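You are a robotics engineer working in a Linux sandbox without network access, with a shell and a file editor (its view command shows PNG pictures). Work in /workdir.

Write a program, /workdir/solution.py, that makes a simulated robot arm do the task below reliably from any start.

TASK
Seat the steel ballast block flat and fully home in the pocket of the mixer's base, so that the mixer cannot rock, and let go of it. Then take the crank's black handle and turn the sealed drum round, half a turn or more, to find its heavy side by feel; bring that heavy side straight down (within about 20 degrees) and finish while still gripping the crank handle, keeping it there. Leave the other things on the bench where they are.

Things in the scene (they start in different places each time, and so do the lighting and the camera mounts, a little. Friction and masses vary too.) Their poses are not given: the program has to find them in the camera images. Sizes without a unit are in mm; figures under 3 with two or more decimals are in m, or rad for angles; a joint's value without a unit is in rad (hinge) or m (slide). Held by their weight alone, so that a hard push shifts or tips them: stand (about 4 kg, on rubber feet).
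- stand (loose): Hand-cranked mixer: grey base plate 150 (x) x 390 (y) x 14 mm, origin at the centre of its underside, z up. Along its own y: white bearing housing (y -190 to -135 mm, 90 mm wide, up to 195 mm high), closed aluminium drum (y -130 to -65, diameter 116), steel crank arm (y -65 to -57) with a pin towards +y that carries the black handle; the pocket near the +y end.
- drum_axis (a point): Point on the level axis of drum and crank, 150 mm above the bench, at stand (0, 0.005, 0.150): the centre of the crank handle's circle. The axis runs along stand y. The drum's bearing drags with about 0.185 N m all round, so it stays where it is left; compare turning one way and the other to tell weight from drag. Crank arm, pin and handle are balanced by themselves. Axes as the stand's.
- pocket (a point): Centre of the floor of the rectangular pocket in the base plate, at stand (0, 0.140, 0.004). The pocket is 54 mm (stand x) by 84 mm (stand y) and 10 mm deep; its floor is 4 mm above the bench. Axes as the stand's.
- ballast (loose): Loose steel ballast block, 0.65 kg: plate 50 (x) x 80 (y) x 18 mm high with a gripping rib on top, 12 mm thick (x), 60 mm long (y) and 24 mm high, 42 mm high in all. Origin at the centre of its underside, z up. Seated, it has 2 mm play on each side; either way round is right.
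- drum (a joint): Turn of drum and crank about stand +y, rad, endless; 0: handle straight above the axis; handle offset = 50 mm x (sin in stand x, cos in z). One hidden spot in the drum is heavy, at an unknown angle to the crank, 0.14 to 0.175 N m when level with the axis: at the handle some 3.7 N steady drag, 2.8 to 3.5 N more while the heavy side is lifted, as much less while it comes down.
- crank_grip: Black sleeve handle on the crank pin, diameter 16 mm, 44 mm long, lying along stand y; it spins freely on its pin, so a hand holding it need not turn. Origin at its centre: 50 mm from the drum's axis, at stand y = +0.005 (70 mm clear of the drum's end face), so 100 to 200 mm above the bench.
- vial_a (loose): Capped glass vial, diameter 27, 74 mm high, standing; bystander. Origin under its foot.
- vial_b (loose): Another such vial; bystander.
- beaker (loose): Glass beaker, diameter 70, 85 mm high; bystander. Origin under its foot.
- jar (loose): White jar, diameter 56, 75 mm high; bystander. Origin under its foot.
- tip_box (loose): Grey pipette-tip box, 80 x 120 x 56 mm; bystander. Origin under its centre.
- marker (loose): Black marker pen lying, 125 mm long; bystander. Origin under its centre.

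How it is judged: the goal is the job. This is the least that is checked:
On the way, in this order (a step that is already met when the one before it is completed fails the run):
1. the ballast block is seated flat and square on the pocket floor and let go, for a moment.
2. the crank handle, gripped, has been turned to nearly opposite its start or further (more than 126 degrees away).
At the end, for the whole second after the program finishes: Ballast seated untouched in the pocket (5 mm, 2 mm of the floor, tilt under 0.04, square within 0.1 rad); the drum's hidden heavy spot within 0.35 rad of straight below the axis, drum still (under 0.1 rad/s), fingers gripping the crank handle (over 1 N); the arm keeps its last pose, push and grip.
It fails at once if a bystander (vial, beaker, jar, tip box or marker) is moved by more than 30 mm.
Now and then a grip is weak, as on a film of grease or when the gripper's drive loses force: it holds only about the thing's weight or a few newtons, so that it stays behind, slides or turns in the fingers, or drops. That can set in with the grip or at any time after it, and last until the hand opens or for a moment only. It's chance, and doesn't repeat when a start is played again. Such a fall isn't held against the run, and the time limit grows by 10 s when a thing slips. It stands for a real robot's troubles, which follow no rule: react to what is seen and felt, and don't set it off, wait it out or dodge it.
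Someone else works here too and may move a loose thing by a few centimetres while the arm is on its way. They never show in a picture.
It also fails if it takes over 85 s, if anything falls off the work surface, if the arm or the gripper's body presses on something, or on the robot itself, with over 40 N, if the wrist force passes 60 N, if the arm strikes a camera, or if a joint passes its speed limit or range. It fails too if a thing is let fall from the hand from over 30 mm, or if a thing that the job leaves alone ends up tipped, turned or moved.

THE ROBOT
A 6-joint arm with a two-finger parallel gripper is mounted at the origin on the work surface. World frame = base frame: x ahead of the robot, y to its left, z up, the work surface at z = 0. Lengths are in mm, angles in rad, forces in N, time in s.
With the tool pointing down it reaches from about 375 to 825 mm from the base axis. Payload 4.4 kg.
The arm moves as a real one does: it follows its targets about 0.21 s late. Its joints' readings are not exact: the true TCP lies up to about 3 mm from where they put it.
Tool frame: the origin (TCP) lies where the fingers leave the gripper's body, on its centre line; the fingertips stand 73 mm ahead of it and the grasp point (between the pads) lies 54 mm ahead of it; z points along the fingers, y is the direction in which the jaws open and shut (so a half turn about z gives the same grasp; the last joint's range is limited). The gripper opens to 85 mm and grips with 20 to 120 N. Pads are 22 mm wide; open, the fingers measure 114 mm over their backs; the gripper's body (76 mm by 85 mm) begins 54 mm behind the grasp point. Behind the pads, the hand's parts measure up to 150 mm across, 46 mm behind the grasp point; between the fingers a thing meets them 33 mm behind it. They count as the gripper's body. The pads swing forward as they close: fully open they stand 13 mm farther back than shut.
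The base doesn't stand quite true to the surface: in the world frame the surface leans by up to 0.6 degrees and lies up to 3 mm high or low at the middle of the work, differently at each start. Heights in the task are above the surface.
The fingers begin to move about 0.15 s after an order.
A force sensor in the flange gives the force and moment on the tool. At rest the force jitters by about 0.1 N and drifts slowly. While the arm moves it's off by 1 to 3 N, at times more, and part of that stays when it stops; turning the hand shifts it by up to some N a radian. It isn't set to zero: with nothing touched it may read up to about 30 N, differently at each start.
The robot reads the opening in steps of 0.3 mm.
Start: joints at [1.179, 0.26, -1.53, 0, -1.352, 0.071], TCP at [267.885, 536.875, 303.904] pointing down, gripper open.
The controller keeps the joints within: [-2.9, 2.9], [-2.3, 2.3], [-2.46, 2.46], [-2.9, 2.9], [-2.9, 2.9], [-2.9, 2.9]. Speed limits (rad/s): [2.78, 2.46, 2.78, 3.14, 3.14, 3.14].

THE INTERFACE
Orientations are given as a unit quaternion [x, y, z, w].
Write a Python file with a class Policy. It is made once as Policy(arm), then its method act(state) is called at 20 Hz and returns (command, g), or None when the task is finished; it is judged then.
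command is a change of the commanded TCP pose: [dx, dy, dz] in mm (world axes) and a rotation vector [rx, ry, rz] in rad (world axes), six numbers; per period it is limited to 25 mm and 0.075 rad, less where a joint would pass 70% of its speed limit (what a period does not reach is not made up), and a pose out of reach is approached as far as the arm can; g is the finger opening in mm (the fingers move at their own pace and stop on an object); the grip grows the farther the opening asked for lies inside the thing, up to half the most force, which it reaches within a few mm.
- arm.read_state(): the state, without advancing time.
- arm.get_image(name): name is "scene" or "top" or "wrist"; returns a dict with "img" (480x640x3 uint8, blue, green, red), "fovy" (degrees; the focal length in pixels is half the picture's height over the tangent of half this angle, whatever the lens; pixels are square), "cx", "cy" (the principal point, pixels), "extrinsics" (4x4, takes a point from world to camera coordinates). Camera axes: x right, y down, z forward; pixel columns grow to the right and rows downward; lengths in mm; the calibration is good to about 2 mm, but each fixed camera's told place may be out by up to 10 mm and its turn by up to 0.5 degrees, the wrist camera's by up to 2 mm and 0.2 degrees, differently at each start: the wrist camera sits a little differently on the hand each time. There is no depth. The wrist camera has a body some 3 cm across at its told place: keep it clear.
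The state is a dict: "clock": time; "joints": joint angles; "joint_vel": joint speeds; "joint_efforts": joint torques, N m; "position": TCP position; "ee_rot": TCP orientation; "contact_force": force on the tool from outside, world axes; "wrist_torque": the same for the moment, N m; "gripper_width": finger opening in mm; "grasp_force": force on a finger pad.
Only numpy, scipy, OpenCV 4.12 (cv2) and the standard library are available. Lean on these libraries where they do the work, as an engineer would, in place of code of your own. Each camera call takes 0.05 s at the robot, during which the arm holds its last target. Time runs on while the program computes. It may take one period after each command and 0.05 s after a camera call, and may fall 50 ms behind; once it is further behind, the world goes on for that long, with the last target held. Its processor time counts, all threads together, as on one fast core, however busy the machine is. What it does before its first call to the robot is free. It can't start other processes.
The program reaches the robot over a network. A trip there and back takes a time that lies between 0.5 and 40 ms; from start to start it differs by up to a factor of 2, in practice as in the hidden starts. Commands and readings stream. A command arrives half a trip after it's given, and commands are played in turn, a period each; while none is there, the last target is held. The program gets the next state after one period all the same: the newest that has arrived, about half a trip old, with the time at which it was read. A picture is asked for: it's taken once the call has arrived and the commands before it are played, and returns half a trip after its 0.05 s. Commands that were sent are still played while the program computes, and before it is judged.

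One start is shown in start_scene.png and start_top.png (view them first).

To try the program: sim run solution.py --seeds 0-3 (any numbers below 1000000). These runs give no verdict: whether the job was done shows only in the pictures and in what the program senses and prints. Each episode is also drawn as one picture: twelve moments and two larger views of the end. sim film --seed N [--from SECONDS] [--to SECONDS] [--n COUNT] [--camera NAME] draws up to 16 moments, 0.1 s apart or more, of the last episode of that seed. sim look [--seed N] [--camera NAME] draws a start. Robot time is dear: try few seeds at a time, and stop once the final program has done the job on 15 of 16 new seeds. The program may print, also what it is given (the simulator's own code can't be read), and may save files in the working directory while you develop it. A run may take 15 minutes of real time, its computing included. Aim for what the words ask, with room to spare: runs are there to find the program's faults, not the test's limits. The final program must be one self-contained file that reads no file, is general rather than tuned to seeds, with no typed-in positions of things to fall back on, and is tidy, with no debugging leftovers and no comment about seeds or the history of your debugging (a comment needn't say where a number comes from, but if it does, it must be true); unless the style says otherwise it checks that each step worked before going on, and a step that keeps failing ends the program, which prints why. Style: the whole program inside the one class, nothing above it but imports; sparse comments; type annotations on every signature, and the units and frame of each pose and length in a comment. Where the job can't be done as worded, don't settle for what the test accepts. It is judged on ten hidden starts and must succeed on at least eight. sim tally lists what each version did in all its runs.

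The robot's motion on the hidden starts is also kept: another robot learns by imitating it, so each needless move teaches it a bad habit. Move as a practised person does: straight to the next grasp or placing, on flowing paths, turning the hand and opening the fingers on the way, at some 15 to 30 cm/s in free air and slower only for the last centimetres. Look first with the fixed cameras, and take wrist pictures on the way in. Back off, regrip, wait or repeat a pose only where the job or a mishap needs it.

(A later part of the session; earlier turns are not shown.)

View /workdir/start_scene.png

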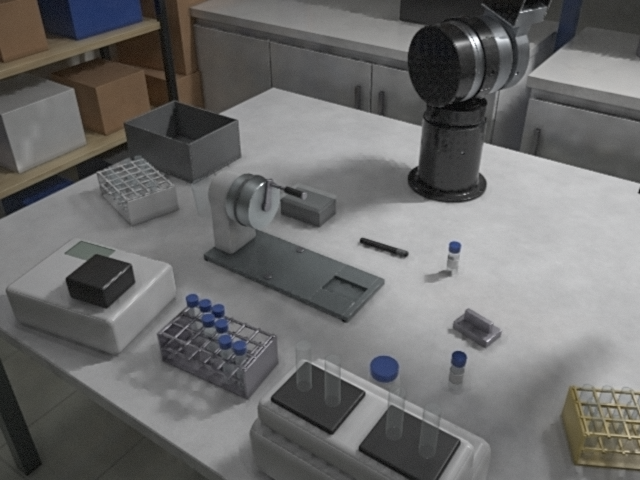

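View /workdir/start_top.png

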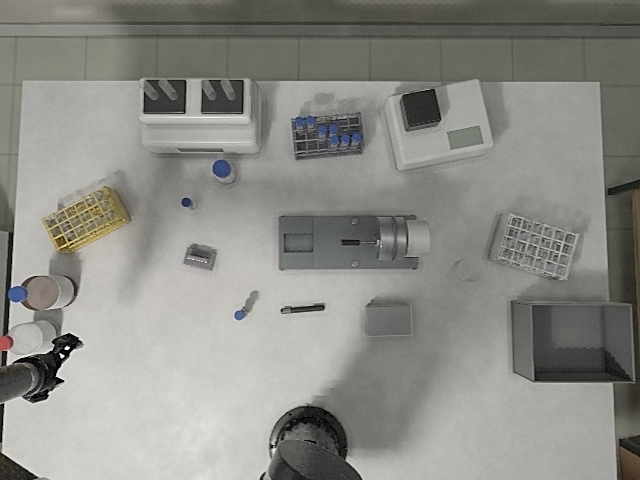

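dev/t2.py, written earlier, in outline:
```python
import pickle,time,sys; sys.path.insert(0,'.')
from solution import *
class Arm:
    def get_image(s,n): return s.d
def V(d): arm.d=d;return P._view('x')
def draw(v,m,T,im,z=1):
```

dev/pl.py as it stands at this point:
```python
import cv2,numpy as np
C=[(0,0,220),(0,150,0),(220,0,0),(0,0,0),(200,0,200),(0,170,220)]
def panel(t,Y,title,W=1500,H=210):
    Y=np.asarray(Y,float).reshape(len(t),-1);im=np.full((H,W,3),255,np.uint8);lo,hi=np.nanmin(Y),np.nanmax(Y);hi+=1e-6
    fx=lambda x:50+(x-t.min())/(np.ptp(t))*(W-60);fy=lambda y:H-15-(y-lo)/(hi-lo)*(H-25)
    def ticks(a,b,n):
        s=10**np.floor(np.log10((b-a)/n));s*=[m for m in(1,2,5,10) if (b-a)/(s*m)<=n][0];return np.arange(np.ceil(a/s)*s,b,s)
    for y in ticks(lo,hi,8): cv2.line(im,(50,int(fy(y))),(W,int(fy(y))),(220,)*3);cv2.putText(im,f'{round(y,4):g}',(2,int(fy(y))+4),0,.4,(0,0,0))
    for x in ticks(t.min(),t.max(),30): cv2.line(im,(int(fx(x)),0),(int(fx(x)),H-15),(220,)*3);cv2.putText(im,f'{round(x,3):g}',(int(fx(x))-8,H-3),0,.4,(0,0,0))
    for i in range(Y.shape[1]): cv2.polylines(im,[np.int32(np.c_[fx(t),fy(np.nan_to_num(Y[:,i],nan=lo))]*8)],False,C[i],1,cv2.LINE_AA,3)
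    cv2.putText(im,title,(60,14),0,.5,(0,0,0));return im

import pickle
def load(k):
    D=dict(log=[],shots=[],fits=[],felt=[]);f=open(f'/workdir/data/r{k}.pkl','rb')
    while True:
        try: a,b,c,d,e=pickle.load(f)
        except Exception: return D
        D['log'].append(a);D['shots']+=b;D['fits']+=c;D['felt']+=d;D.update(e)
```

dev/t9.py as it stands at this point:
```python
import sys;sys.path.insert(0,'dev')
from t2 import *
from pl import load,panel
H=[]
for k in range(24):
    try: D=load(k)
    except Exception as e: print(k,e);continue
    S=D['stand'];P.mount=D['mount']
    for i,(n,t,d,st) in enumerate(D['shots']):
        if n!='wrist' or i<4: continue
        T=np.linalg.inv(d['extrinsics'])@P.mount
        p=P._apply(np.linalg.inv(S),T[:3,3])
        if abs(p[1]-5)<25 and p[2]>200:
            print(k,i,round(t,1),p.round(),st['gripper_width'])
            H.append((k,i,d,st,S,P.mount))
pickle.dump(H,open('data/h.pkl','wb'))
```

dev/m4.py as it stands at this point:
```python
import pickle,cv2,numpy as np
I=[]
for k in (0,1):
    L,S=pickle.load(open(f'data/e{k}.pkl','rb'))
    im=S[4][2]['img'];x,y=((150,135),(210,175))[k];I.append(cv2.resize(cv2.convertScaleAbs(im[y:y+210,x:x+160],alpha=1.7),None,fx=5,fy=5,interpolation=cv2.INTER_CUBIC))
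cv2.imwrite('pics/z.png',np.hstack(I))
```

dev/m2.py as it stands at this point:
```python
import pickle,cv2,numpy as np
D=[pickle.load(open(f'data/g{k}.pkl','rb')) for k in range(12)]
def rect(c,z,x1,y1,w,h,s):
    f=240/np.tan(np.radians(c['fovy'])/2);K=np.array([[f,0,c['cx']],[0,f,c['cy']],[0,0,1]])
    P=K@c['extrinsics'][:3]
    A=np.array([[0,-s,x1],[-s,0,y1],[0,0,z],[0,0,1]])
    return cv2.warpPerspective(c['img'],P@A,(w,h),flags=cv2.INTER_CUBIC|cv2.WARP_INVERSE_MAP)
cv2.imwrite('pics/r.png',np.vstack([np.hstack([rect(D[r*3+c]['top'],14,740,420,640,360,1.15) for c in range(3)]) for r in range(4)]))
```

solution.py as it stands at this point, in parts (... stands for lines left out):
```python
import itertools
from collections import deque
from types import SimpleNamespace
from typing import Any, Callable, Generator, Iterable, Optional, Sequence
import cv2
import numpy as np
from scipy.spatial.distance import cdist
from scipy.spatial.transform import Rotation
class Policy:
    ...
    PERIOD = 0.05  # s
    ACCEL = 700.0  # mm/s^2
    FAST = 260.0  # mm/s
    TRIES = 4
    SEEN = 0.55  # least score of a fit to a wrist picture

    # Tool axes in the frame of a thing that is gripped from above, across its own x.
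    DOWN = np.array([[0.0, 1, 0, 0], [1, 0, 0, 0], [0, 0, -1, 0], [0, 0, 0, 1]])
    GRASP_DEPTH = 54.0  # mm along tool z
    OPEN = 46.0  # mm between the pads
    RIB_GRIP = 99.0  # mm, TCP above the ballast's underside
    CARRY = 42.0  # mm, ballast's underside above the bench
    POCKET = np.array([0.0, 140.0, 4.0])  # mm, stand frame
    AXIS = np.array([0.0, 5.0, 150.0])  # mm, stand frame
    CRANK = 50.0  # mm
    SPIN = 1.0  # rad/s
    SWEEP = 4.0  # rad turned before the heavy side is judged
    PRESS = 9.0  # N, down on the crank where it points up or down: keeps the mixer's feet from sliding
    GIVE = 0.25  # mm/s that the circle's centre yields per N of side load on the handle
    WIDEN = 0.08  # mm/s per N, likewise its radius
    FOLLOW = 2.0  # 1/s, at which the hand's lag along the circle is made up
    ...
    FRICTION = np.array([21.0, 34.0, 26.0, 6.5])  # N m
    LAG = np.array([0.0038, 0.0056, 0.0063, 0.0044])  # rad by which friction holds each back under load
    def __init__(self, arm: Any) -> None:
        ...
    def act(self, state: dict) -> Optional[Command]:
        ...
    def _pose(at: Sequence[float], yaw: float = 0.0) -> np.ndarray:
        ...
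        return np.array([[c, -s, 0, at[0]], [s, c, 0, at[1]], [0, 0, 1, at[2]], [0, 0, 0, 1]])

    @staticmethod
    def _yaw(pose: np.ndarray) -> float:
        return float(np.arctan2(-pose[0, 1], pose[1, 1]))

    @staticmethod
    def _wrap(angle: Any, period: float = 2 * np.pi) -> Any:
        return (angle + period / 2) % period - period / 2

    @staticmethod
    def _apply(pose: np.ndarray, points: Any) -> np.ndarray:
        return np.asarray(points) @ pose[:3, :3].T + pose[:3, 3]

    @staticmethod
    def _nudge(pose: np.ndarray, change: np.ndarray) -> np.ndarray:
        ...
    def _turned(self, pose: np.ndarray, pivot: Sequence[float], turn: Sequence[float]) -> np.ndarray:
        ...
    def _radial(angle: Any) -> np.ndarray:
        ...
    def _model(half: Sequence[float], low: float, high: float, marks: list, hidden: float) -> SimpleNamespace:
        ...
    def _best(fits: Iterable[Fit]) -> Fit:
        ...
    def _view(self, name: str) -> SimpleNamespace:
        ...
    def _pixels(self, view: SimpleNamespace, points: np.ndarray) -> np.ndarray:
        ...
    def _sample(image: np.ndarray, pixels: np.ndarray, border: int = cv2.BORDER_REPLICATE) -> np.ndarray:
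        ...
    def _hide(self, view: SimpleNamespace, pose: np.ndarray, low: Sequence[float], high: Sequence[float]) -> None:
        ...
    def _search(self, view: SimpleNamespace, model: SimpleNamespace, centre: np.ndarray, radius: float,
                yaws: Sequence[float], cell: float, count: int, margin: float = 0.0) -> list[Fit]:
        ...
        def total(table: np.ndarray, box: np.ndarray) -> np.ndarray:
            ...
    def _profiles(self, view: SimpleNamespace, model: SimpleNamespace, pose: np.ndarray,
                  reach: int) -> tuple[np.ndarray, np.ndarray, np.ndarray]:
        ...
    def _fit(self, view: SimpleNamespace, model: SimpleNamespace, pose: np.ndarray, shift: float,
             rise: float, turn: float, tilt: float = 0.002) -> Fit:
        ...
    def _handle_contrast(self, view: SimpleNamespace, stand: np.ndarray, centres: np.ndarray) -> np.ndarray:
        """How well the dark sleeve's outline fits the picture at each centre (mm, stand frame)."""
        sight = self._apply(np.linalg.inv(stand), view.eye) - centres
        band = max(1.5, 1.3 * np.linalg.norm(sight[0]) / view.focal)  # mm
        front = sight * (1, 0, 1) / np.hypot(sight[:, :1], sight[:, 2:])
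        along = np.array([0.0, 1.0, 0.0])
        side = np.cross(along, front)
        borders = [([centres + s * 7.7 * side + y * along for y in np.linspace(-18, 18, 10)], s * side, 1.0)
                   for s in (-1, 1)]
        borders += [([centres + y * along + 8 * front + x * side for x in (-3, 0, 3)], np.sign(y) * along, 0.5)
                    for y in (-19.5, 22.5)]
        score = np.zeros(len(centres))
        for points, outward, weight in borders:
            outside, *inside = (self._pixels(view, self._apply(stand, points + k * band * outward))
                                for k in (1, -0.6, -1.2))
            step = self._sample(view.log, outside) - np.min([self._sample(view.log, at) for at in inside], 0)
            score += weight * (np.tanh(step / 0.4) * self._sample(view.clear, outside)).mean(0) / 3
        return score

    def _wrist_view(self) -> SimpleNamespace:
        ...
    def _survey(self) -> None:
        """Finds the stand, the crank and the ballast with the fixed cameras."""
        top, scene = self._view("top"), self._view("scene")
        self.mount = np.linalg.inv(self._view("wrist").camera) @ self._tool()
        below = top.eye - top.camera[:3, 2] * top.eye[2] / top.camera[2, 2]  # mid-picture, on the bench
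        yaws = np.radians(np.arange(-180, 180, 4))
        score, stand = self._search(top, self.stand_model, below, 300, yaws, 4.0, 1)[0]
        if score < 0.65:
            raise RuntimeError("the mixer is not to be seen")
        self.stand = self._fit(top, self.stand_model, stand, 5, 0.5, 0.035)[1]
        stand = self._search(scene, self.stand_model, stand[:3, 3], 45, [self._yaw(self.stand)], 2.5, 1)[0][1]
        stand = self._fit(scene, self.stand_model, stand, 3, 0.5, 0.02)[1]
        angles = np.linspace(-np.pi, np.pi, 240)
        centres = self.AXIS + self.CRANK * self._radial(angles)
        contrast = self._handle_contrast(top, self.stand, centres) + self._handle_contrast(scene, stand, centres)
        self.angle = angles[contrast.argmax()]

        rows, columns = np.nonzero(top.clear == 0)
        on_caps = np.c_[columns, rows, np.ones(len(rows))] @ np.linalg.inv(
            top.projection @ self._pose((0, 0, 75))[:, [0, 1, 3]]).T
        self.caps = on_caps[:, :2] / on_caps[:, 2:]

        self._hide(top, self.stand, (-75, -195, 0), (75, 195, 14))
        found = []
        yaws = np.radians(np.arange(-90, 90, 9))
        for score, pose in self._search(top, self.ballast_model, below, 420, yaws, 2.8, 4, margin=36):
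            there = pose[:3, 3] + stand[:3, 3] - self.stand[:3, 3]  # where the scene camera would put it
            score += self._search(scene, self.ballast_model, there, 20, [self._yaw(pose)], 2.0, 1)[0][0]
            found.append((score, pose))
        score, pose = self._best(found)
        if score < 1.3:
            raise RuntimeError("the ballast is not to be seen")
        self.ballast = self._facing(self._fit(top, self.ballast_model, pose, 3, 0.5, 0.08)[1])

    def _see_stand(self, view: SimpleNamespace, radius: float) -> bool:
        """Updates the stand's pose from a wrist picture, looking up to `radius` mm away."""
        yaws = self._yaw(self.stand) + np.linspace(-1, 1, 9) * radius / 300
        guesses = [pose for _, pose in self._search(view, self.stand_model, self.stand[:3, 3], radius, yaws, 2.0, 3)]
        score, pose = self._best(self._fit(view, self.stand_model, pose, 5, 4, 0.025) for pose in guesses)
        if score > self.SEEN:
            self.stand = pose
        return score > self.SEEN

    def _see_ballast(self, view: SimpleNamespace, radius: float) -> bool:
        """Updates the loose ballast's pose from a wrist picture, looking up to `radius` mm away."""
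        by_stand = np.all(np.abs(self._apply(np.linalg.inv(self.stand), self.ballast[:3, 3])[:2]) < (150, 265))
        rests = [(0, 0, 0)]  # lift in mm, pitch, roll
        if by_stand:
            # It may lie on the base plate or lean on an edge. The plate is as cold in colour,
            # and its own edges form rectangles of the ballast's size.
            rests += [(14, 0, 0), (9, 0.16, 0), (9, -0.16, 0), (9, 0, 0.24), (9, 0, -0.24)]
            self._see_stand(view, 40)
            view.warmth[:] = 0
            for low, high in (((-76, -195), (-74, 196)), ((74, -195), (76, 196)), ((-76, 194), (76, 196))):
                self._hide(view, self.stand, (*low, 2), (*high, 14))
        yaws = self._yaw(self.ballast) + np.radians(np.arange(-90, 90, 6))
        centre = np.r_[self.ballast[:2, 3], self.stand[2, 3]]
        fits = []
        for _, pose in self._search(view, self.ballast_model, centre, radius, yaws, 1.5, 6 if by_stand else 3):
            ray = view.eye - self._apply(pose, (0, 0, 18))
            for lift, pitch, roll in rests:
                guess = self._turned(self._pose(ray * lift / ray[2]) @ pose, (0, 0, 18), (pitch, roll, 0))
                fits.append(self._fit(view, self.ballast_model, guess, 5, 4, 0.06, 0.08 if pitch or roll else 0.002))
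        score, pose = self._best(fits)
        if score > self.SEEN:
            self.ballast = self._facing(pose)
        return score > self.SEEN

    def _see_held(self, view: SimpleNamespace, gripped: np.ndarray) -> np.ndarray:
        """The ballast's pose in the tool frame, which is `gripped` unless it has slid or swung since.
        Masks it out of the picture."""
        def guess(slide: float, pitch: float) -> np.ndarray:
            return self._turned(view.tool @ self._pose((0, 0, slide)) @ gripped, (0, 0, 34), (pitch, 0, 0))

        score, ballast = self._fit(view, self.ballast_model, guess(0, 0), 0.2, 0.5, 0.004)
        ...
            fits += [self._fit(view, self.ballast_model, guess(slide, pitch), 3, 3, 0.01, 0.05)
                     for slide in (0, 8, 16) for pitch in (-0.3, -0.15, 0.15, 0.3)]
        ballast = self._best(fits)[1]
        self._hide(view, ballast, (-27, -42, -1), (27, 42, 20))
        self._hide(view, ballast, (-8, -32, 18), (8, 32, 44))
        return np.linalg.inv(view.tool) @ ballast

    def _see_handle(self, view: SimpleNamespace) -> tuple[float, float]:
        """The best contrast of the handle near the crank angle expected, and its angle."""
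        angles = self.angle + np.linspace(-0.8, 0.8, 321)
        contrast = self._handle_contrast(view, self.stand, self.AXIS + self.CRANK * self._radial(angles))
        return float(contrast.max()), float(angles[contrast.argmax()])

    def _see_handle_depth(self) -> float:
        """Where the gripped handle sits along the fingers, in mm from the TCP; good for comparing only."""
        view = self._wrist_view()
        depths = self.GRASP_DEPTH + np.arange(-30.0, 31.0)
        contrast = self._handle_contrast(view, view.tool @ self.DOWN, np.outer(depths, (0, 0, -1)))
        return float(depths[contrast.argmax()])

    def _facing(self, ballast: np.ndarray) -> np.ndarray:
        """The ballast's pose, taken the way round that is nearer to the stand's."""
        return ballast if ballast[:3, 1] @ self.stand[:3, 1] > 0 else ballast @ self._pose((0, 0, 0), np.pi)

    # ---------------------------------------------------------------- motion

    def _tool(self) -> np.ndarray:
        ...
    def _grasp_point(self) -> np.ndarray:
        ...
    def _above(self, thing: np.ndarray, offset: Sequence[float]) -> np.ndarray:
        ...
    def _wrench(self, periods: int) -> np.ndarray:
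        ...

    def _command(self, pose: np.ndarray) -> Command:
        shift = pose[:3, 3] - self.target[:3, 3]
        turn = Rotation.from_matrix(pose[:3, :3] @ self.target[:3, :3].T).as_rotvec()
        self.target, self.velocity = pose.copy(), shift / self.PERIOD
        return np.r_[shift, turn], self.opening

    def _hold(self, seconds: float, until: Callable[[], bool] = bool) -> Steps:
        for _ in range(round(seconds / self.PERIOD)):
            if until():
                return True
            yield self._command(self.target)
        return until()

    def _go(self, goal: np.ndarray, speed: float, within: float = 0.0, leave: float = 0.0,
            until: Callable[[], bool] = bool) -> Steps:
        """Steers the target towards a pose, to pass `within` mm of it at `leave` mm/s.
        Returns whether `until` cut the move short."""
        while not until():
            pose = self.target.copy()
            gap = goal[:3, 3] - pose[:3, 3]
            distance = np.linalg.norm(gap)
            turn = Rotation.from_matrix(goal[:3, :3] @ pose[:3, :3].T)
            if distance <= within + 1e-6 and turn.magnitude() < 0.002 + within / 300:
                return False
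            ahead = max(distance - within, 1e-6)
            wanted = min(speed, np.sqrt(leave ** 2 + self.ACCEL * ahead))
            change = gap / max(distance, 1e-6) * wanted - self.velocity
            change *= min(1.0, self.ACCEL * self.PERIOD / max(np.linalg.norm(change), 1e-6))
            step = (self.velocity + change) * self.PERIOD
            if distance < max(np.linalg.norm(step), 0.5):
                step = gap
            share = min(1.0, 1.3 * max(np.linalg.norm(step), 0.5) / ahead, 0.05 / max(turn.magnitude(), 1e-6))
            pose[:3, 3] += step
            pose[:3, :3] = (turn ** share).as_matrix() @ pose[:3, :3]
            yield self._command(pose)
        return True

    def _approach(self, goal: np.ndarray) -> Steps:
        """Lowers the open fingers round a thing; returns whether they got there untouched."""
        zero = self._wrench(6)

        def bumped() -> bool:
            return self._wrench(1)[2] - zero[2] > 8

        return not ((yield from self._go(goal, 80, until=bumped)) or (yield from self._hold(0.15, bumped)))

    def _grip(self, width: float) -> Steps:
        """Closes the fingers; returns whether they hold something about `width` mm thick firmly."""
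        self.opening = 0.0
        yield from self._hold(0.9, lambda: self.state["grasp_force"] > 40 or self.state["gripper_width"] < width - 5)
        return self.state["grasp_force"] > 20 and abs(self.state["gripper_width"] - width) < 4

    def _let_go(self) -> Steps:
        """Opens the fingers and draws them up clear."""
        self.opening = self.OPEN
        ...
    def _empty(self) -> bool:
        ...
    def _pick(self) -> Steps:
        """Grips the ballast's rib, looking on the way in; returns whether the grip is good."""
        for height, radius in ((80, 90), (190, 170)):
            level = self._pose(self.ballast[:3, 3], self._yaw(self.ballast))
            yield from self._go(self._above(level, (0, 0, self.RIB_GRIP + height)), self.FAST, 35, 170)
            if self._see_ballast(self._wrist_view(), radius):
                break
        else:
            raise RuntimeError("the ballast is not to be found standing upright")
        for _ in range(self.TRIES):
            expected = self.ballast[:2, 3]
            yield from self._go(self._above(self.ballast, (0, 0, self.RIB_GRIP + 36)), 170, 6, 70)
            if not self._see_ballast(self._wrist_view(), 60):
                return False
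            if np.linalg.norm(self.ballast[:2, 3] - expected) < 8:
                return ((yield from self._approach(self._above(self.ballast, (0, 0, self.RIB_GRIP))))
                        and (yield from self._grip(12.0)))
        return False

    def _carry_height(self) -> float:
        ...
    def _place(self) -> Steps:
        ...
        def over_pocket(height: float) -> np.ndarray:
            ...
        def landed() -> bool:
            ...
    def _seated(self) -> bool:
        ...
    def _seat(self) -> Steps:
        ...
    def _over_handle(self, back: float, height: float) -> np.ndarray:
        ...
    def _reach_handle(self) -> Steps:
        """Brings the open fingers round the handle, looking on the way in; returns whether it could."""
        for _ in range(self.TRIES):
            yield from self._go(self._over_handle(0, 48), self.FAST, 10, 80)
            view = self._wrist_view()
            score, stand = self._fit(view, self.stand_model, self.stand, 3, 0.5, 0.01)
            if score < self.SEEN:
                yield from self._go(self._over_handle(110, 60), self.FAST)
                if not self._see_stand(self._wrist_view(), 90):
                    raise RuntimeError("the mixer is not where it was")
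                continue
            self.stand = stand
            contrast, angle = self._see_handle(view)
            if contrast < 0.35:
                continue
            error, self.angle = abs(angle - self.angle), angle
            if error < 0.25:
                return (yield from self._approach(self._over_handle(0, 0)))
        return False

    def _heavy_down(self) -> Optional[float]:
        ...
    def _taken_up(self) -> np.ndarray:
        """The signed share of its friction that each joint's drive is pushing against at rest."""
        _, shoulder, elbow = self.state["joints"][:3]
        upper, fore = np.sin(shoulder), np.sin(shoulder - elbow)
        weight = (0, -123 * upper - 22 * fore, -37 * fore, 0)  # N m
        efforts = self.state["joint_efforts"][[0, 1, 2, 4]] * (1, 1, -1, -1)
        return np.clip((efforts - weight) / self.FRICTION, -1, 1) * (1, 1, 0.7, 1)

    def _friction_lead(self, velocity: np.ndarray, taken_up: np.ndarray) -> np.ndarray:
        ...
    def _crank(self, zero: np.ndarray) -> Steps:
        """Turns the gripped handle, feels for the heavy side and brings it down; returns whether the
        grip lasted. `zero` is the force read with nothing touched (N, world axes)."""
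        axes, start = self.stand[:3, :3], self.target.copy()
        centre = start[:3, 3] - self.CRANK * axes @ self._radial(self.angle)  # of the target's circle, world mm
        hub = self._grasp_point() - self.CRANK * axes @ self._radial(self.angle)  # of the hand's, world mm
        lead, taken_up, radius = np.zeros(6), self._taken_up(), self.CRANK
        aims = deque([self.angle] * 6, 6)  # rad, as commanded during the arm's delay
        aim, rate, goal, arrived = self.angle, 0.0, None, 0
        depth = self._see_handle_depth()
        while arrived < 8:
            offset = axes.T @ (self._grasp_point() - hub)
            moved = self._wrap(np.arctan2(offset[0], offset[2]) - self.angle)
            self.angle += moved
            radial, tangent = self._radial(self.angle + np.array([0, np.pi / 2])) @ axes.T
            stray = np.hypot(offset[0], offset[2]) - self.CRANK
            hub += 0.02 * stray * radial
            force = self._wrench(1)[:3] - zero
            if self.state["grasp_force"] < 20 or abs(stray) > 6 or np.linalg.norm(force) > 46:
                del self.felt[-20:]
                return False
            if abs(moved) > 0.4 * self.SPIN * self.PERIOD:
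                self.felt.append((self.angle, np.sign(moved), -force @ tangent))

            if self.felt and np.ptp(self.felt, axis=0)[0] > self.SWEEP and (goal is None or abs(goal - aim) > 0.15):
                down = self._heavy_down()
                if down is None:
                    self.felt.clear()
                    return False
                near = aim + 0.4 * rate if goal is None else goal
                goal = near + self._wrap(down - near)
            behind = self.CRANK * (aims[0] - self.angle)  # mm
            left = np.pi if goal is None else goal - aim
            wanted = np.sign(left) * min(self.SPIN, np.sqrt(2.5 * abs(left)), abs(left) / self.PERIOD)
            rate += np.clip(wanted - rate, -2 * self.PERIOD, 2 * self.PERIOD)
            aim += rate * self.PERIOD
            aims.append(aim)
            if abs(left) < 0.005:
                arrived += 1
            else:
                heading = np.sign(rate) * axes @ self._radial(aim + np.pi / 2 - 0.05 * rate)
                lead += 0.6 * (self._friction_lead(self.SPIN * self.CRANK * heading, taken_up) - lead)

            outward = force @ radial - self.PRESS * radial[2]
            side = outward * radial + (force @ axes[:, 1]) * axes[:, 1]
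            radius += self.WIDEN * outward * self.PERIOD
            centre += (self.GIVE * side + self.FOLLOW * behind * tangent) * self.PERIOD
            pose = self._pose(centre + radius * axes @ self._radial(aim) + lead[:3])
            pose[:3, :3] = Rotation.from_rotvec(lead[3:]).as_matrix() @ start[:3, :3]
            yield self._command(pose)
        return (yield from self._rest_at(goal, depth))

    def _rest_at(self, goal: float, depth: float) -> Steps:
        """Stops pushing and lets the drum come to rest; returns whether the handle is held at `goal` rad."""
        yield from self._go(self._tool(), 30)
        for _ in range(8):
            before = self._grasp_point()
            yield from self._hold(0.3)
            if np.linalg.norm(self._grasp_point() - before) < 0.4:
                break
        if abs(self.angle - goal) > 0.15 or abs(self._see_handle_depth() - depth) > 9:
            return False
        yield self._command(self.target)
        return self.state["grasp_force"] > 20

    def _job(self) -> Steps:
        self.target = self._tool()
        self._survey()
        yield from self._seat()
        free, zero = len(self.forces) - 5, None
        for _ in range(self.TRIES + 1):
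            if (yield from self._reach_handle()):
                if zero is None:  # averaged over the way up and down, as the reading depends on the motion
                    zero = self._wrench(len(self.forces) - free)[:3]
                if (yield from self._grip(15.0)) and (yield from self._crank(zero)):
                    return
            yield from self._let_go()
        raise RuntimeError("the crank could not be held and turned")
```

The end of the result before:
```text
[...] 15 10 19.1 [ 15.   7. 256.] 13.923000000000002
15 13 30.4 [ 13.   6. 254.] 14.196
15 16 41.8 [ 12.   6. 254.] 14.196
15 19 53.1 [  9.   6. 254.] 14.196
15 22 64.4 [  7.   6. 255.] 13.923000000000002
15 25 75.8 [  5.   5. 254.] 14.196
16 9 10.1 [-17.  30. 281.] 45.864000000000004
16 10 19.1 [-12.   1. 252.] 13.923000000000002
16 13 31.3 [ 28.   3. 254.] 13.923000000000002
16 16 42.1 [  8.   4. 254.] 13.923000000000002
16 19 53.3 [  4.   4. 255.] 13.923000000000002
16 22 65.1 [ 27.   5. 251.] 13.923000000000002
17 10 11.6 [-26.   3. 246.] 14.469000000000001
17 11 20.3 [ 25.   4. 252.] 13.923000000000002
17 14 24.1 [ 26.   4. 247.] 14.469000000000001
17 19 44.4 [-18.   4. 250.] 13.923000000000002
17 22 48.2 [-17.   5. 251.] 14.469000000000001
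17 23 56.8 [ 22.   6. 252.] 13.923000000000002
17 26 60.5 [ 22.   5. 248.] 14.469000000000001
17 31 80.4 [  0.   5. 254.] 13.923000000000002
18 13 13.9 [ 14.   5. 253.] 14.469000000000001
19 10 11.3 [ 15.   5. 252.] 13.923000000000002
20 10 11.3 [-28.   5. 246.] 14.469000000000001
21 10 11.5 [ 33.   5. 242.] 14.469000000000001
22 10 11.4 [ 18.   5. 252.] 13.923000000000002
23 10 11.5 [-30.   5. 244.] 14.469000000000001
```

```bash
cd /workdir && cat > dev/t9.py <<'E'
import sys;sys.path.insert(0,'dev')
from t2 import *
from pl import load,panel
H=[]
for k in range(24):
    try: D=load(k)
    except Exception as e: print(k,e);continue
    S=D['stand'];P.mount=D['mount'];got=0
    for i,(n,t,d,st) in enumerate(D['shots']):
        if n!='wrist' or i<4: continue
        T=np.linalg.inv(d['extrinsics'])@P.mount
        p=P._apply(np.linalg.inv(S),T[:3,3])
        if abs(p[1]-5)<50 and p[2]>255 and st['gripper_width']>40 and not got:
            fs=[f[2] for f in D['fits'] if f[0]==i and f[1]]
            if not fs: continue
            got=1;S1=max(fs,key=lambda f:f[0])[1]
            ang=[l['angle'] for l in D['log'] if l['clock']<t][-1]
            print(k,i,round(t,1),p.round(),round(ang,2))
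            H.append((k,i,d,st,S1,P.mount,ang))
pickle.dump(H,open('data/h.pkl','wb'))
I=[]
for k,i,d,st,S,m,ang in H:
    P.mount=m;arm.d=d;P.state=st;v=P._wrist_view();q=P._pixels(v,P._apply(S,P.AXIS+50*P._radial(ang)))
    o=cv2.getRectSubPix(d['img'],(170,200),tuple(map(float,q)));o=cv2.resize(o,None,fx=1.5,fy=1.5);cv2.putText(o,str(k),(5,20),0,.7,(0,0,255),2);I.append(o)
I+=[I[0]*0]*(-len(I)%7)
cv2.imwrite('pics/z.png',np.vstack([np.hstack(I[r:r+7]) for r in range(0,len(I),7)]))
E
OMP_NUM_THREADS=1 python3 dev/t9.py
```

View /workdir/pics/z.png

```text
7 8 9.6 [-23.  34. 282.] -0.54
9 8 10.1 [  0.  32. 294.] -0.01
10 9 10.3 [-35.  30. 280.] -0.62
11 9 10.2 [-10.  31. 294.] -0.01
12 9 9.8 [-24.  35. 280.] -0.57
13 10 11.8 [ 18.  32. 289.] 0.38
14 9 10.2 [ 19.  32. 293.] -0.01
15 9 10.2 [ 13.  33. 294.] -0.01
16 9 10.1 [-17.  30. 281.] -0.62
17 9 10.2 [-23.  32. 280.] -0.62
18 12 12.6 [ 11.  35. 286.] 0.25
19 9 9.8 [ 14.  32. 292.] 0.3
20 9 9.9 [-26.  35. 280.] -0.59
21 9 10.1 [ 27.  34. 281.] 0.64
22 9 10.0 [ 16.  34. 286.] 0.35
23 9 10.1 [-22.  35. 281.] -0.51
```

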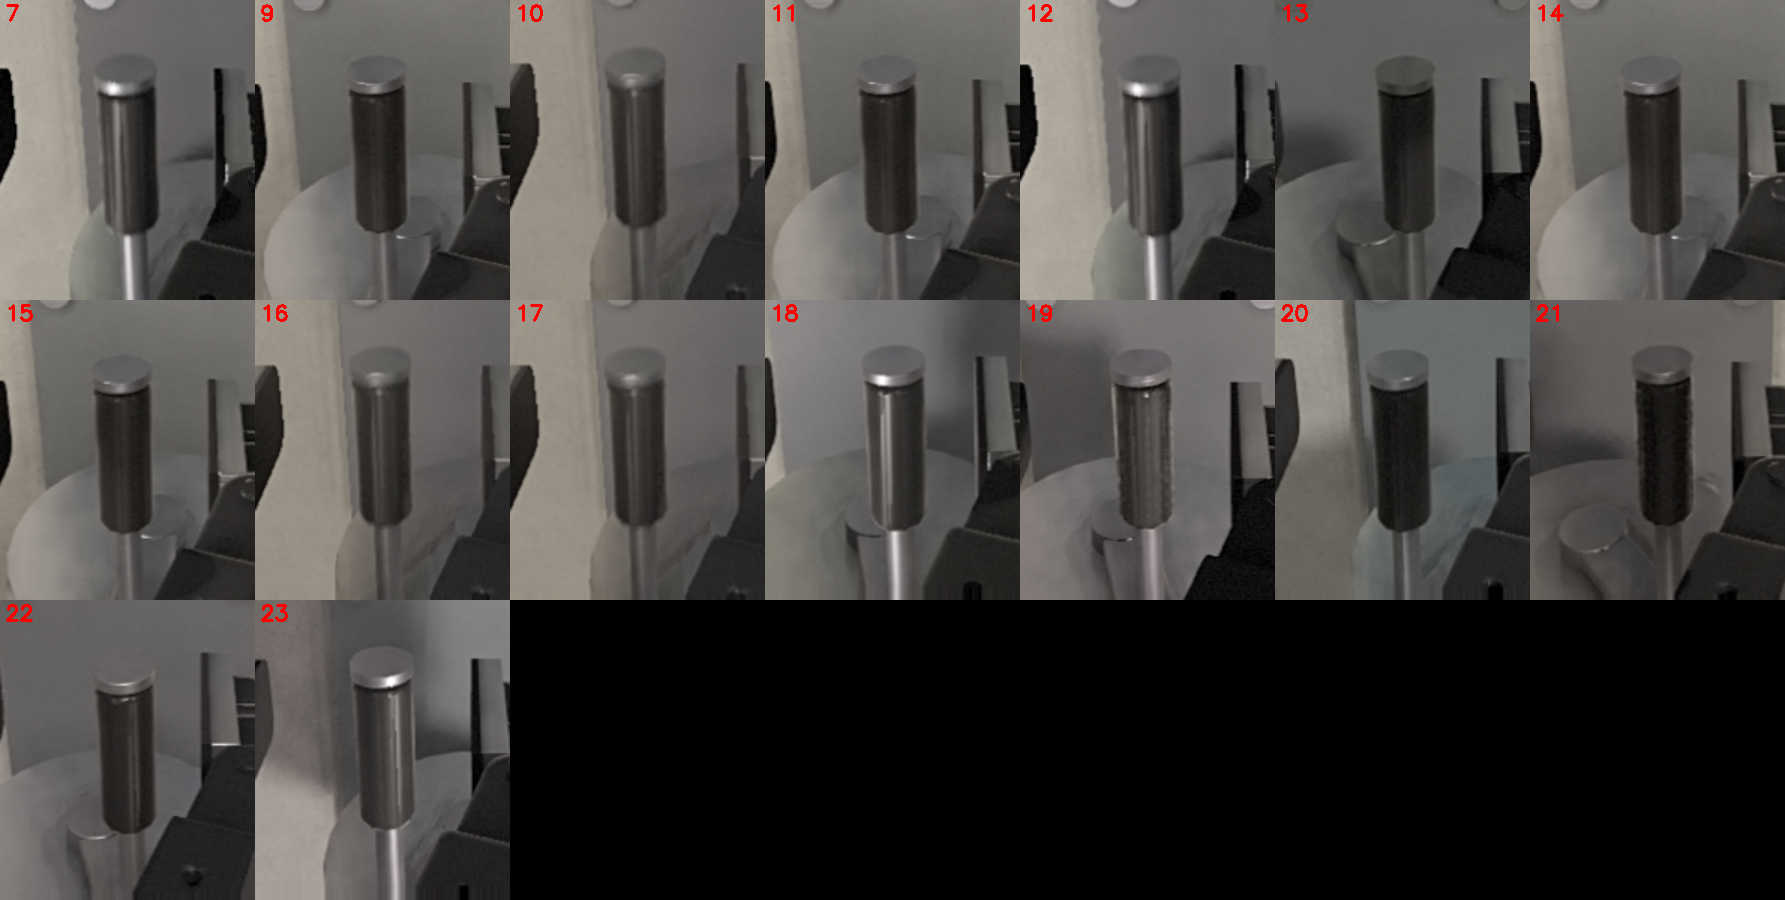

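```bash
cd /workdir && python3 - <<'E'
s=open('solution.py').read()
a=s.index("        borders = [([centres + s * 7.7");b=s.index("        score = np.zeros(len(centres))")
s=s[:a]+'''        borders = [([centres + s * 7.7 * side + y * along for y in np.linspace(-18, 18, 10)], s * side, 1.0)
                   for s in (-1, 1)]
        # Highlights streak the sleeve lengthwise, but its end under the steel cap stays dark right across.
        arc = [8 * (np.cos(turn) * front + np.sin(turn) * side) for turn in np.linspace(-1.05, 1.05, 9)]
        borders += [([centres + 22 * along + at for at in arc], along, 1.5),
                    ([centres - 19.5 * along + at for at in arc[3:6]], -along, 0.5)]
'''+s[b:]
s=s.replace(".mean(0) / 3\n",".mean(0) / 4\n")
open('solution.py','w').write(s)
E
cat > dev/t10.py <<'E'
import sys;sys.path.insert(0,'dev')
from t2 import *
from pl import load,panel
I=[]
for k,i,d,st,S,m,ang in pickle.load(open('data/h.pkl','rb')):
    P.mount=m;arm.d=d;P.state=st;v=P._wrist_view();q0=P._pixels(v,P._apply(S,P.AXIS+50*P._radial(ang)))
    an=ang+np.linspace(-.8,.8,321);c=P._handle_contrast(v,S,P.AXIS+50*P._radial(an));a=an[c.argmax()];o=d['img'].copy()
    print(k,round(ang,2),a.round(3),c.max().round(2),c[abs(an-a)>.08].max().round(2))
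    for y in (-22,22):
        q=P._pixels(v,P._apply(S,P.AXIS+50*P._radial(a)+8*P._radial(np.linspace(0,6.28,30))+(0,y,0)));cv2.polylines(o,[np.int32(q*16)],True,(0,0,255),1,cv2.LINE_AA,4)
    o=cv2.getRectSubPix(o,(110,150),tuple(map(float,q0)));o=cv2.resize(o,None,fx=2,fy=2);I.append(np.vstack([o,panel(an,c,str(k),220,130)]))
I+=[I[0]*0]*(-len(I)%8)
cv2.imwrite('pics/z.png',np.vstack([np.hstack(I[r:r+8]) for r in range(0,len(I),8)]))
E
OMP_NUM_THREADS=1 python3 dev/t10.py
```

View /workdir/pics/z.png

```text
7 -0.54 -0.514 0.85 0.29
9 -0.01 -0.023 0.81 0.31
10 -0.62 -0.633 0.67 0.29
11 -0.01 -0.028 0.81 0.3
12 -0.57 -0.515 0.86 0.28
13 0.38 0.416 0.82 0.24
14 -0.01 -0.033 0.81 0.29
15 -0.01 -0.028 0.8 0.3
16 -0.62 -0.633 0.61 0.31
17 -0.62 -0.633 0.66 0.32
18 0.25 0.295 0.43 0.4
19 0.3 0.307 0.36 0.27
20 -0.59 -0.597 0.92 0.41
21 0.64 0.729 0.65 0.32
22 0.35 0.36 0.84 0.36
23 -0.51 -0.648 0.41 0.38
```

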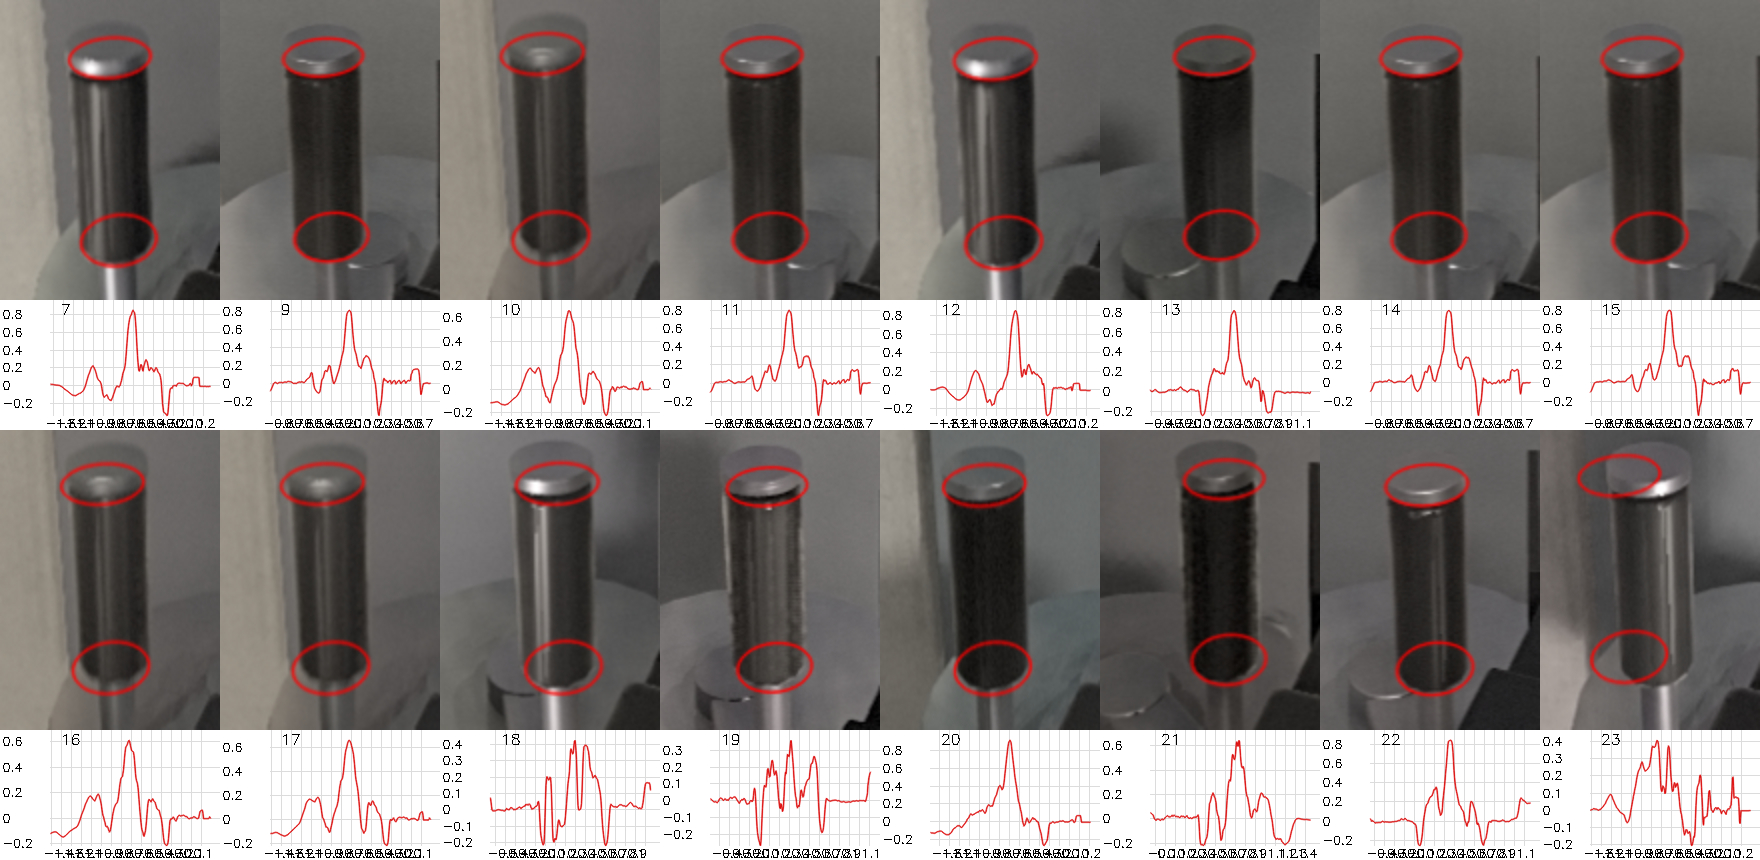

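```bash
cd /workdir && python3 - <<'E'
s=open('solution.py').read()
a=s.index("        # Highlights streak");b=s.index("        score = np.zeros(len(centres))")
s=s[:a]+'''        borders += [([centres + y * along + 8 * front + x * side for x in (-3, 0, 3)], np.sign(y) * along, 0.5)
                    for y in (-19.5, 22.5)]
'''+s[b:]
s=s.replace(".mean(0) / 4\n",".mean(0) / 3\n")
a=s.index("    def _see_handle(self");b=s.index("    def _see_handle_depth")
s=s[:a]+'''    def _see_handle(self, view: SimpleNamespace) -> tuple[float, float]:
        """Score and crank angle of the handle, near the angle expected. Up close, highlights streak the
        sleeve lengthwise, so this goes mainly by the dark line across it under its steel cap."""
        angles = self.angle + np.linspace(-0.8, 0.8, 321)
        centres = self.AXIS + self.CRANK * self._radial(angles)
        x, y = np.meshgrid(np.arange(-11.5, 12), np.arange(18, 26, 0.5))  # mm from the sleeve's centre
        patch = np.stack([x, y, np.sqrt(np.maximum(64 - x ** 2, 0))], -1)
        log = self._sample(view.log, self._pixels(view, self._apply(self.stand, centres[:, None, None] + patch)))
        line = np.tanh((log[:, 3:] - log[:, :-3]).max(1) / 0.25)
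        on_sleeve = np.abs(x[0]) < 8
        score = line[:, on_sleeve].mean(1) - 0.5 * line[:, ~on_sleeve].mean(1)
        score += 0.2 * self._handle_contrast(view, self.stand, centres)
        return float(score.max()), float(angles[score.argmax()])

'''+s[b:]
open('solution.py','w').write(s)
t=open('dev/t10.py').read()
t=t.replace("c=P._handle_contrast(v,S,P.AXIS+50*P._radial(an));a=an[c.argmax()]","P.stand=S;P.angle=ang;t0=time.time();c=see(P,v);t0=time.time()-t0;a=an[c.argmax()]").replace("abs(an-a)>.08].max().round(2)","abs(an-a)>.08].max().round(2),c[abs(an-a)>.3].max().round(2),round(t0,3)")
t=t.replace("I=[]\n","I=[]\nimport inspect,textwrap\nexec(textwrap.dedent(inspect.getsource(Policy._see_handle)).replace('return float','return score#').replace('_see_handle','see'))\n",1)
open('dev/t10.py','w').write(t)
E
OMP_NUM_THREADS=1 python3 dev/t10.py
```

View /workdir/pics/z.png

```text
7 -0.54 -0.519 1.1 0.6 0.57 0.007
9 -0.01 -0.023 1.08 0.52 0.33 0.008
10 -0.62 -0.603 0.87 0.59 0.43 0.007
11 -0.01 -0.023 1.07 0.52 0.35 0.007
12 -0.57 -0.515 1.08 0.6 0.58 0.009
13 0.38 0.416 1.08 0.65 0.64 0.008
14 -0.01 -0.023 1.08 0.54 0.36 0.007
15 -0.01 -0.023 1.07 0.52 0.37 0.007
16 -0.62 -0.603 0.89 0.6 0.42 0.008
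17 -0.62 -0.603 0.87 0.58 0.43 0.006
18 0.25 0.275 1.05 0.56 0.56 0.007
19 0.3 0.297 0.99 0.52 0.52 0.008
20 -0.59 -0.587 1.11 0.66 0.49 0.008
21 0.64 0.714 1.08 0.62 0.28 0.007
22 0.35 0.36 1.09 0.63 0.36 0.007
23 -0.51 -0.498 0.97 0.55 0.49 0.008
```

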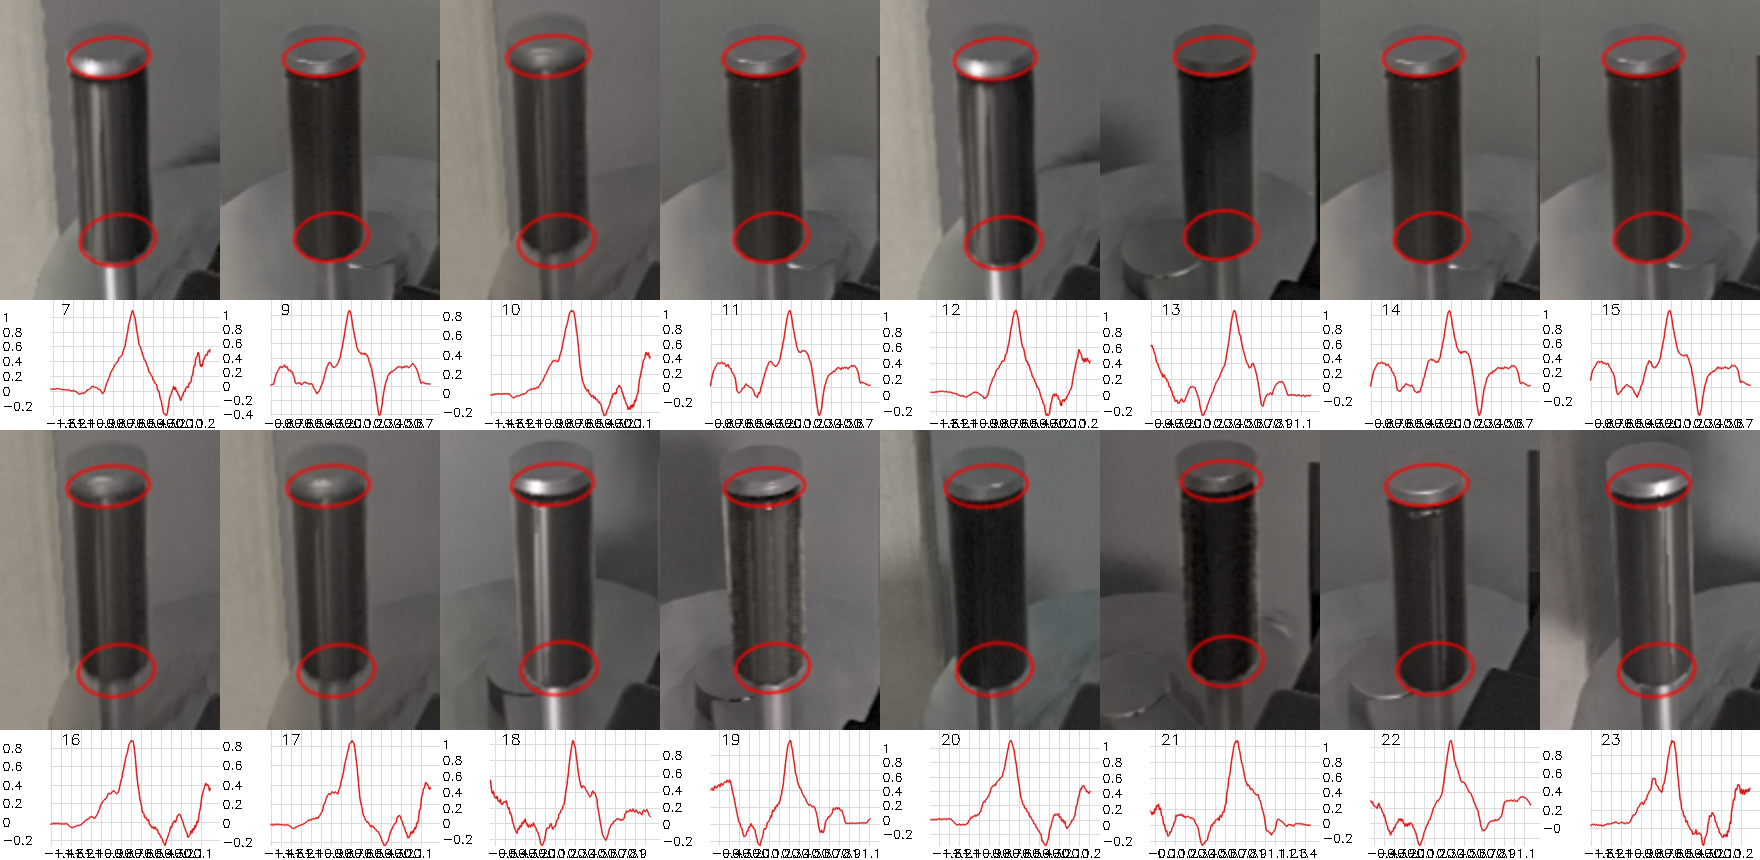

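```bash
cd /workdir && python3 - <<'E'
s=open('solution.py').read()
def R(a,b):
    global s
    assert s.count(a)==1,a
    s=s.replace(a,b)
R("score += 0.2 * self._handle_contrast(view, self.stand, centres)\n","score += 0.2 * self._handle_contrast(view, self.stand, centres) - 0.25 * np.abs(angles - self.angle)\n")
R('''    def _wrap(angle: Any, period: float = 2 * np.pi) -> Any:
        return (angle + period / 2) % period - period / 2
''','''    def _wrap(angle: float) -> float:
        return (angle + np.pi) % (2 * np.pi) - np.pi
''')
R('''            if score < self.SEEN:
                yield from self._go(self._over_handle(110, 60), self.FAST)
                if not self._see_stand(self._wrist_view(), 90):
                    raise RuntimeError("the mixer is not where it was")
                continue
            self.stand = stand
            contrast, angle = self._see_handle(view)
            if contrast < 0.35:
                continue
            error, self.angle = abs(angle - self.angle), angle
            if error < 0.25:
                return (yield from self._approach(self._over_handle(0, 0)))
''','''            if score > self.SEEN:
                self.stand = stand
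                score, angle = self._see_handle(view)
                if score > self.SEEN:
                    error, self.angle = abs(angle - self.angle), angle
                    if error < 0.25:
                        return (yield from self._approach(self._over_handle(0, 0)))
                    continue
            yield from self._go(self._over_handle(110, 60), self.FAST)
            if not self._see_stand(self._wrist_view(), 90):
                raise RuntimeError("the mixer is not where it was")
''')
R('''        return not ((yield from self._go(goal, 80, until=bumped)) or (yield from self._hold(0.15, bumped)))
''','''        if (yield from self._go(goal, 80, until=bumped)) or (yield from self._hold(0.15, bumped)):
            yield self._command(self._tool())
            return False
        return True
''')
R('''        yield from self._hold(0.9, lambda: self.state["grasp_force"] > 40 or self.state["gripper_width"] < width - 5)
        return self.state["grasp_force"] > 20 and abs(self.state["gripper_width"] - width) < 4
''','''        yield from self._hold(0.9, lambda: self.state["grasp_force"] > 40 or self.state["gripper_width"] < width - 5)
        return self._holding(width)

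    def _holding(self, width: float) -> bool:
        return self.state["grasp_force"] > 20 and abs(self.state["gripper_width"] - width) < 3.5
''')
R('if self.state["grasp_force"] < 20 or abs(stray)','if not self._holding(self.SLEEVE) or abs(stray)')
R('        return self.state["grasp_force"] > 20\n\n    def _job','        return self._holding(self.SLEEVE)\n\n    def _job')
R("self._grip(15.0)","self._grip(self.SLEEVE)");R("self._grip(12.0)","self._grip(self.RIB)")
R("    RIB_GRIP =","    RIB, SLEEVE = 12.0, 14.5  # mm, the opening read with each of them gripped\n    RIB_GRIP =")
R('''    def _hold(self, seconds: float, until: Callable[[], bool] = bool) -> Steps:
''','''    def _hold(self, seconds: float, until: Callable[[], bool] = lambda: False) -> Steps:
''')
R("until: Callable[[], bool] = bool)","until: Callable[[], bool] = lambda: False)")
R("(1, 1, 0.7, 1)\n","(1, 1, 0.7, 1)  # the elbow's is the least sure\n")
R("                heading = np.sign","                # The lead is timed one period behind the aim.\n                heading = np.sign")
R("aim + np.pi / 2 - 0.05 * rate","aim + np.pi / 2 - rate * self.PERIOD")
open('solution.py','w').write(s)
E
cat > dev/t11.py <<'E'
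import sys;sys.path.insert(0,'dev')
from t2 import *
from pl import load
import inspect,textwrap
src=textwrap.dedent(inspect.getsource(Policy._survey)).replace("    self.angle = angles[contrast.argmax()]","    self.angle = angles[contrast.argmax()];print('stand',round(score,2),'angle',round(self.angle,2),contrast.max().round(2),contrast[abs(angles-self.angle)>.3].max().round(2),end=' ')").replace("    score, pose = self._best(found)","    score, pose = self._best(found);print(np.sort([f[0] for f in found])[::-1])")
exec(src)
S=[pickle.load(open(f'data/g{k}.pkl','rb')) for k in range(12)]
for k in range(18,24):
    D=load(k);S.append({**{n:d for n,t,d,st in D['shots'][:3]},'state':D['shots'][0][3]})
for d in S:
    arm.get_image=lambda n:d[n];P.state=d['state'];_survey(P)
for k in range(18,24):
    D=load(k);print(k,sorted({round(l['gripper_width'],1) for l in D['log'][-150:]}),[round(l['gripper_width'],1) for l in D['log'] if l['grasp_force']>40][:20:5])
E
OMP_NUM_THREADS=1 python3 dev/t11.py
```

```text
stand 1.22 angle 0.14 1.25 0.77 [2.64 1.34 1.24 1.07]
stand 1.22 angle 0.12 1.46 0.67 [2.31 1.47 1.09 0.95]
stand 1.21 angle 0.28 1.79 0.51 [2.28 1.44 1.05 0.84]
stand 1.16 angle -0.28 1.65 0.58 [2.19 1.01 0.99 0.88]
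stand 1.22 angle 0.54 1.37 0.87 [2.34 1.42 1.34 1.02]
stand 1.28 angle -0.57 1.55 0.9 [2.64 1.23 1.16 0.95]
stand 1.09 angle 0.28 1.22 0.67 [1.66 1.15 1.07 1.  ]
stand 1.22 angle 0.38 1.37 0.97 [2.11 1.29 1.2  0.87]
stand 1.19 angle -0.57 1.6 0.86 [2.8  1.47 1.43 1.02]
stand 1.27 angle -0.62 1.87 0.72 [3.09 1.34 1.1  0.97]
stand 1.27 angle 0.64 1.29 0.85 [2.28 1.46 1.22 1.  ]
stand 1.21 angle -0.01 1.32 0.82 [2.71 1.29 1.19 1.02]
stand 1.25 angle 0.25 1.55 0.61 [2.79 1.26 1.05 0.83]
stand 1.23 angle 0.3 1.15 0.88 [2.8  1.23 1.13 0.97]
stand 1.26 angle -0.59 1.63 0.56 [2.82 1.35 1.03 0.96]
stand 1.17 angle 0.64 1.26 0.78 [2.44 1.08 0.95 0.91]
stand 1.16 angle 0.35 1.62 0.58 [2.45 1.56 1.33 1.13]
stand 1.23 angle -0.51 1.38 0.54 [2.35 1.19 0.88 0.87]
18 [13.9, 14.2] [10.4, 10.4, 10.4, 10.4]
19 [13.9] [10.4, 10.4, 10.4, 10.4]
20 [13.9, 14.2, 14.5, 21.6, 28.9, 36.6] [10.4, 10.4, 10.4, 10.4]
21 [13.9] [10.4, 10.4, 10.4, 10.4]
22 [13.9] [10.4, 10.4, 10.4, 10.4]
23 [13.9, 14.5, 21.6, 28.9, 36.6, 43.7, 45.9] [10.4, 10.4, 10.4, 10.4]
```

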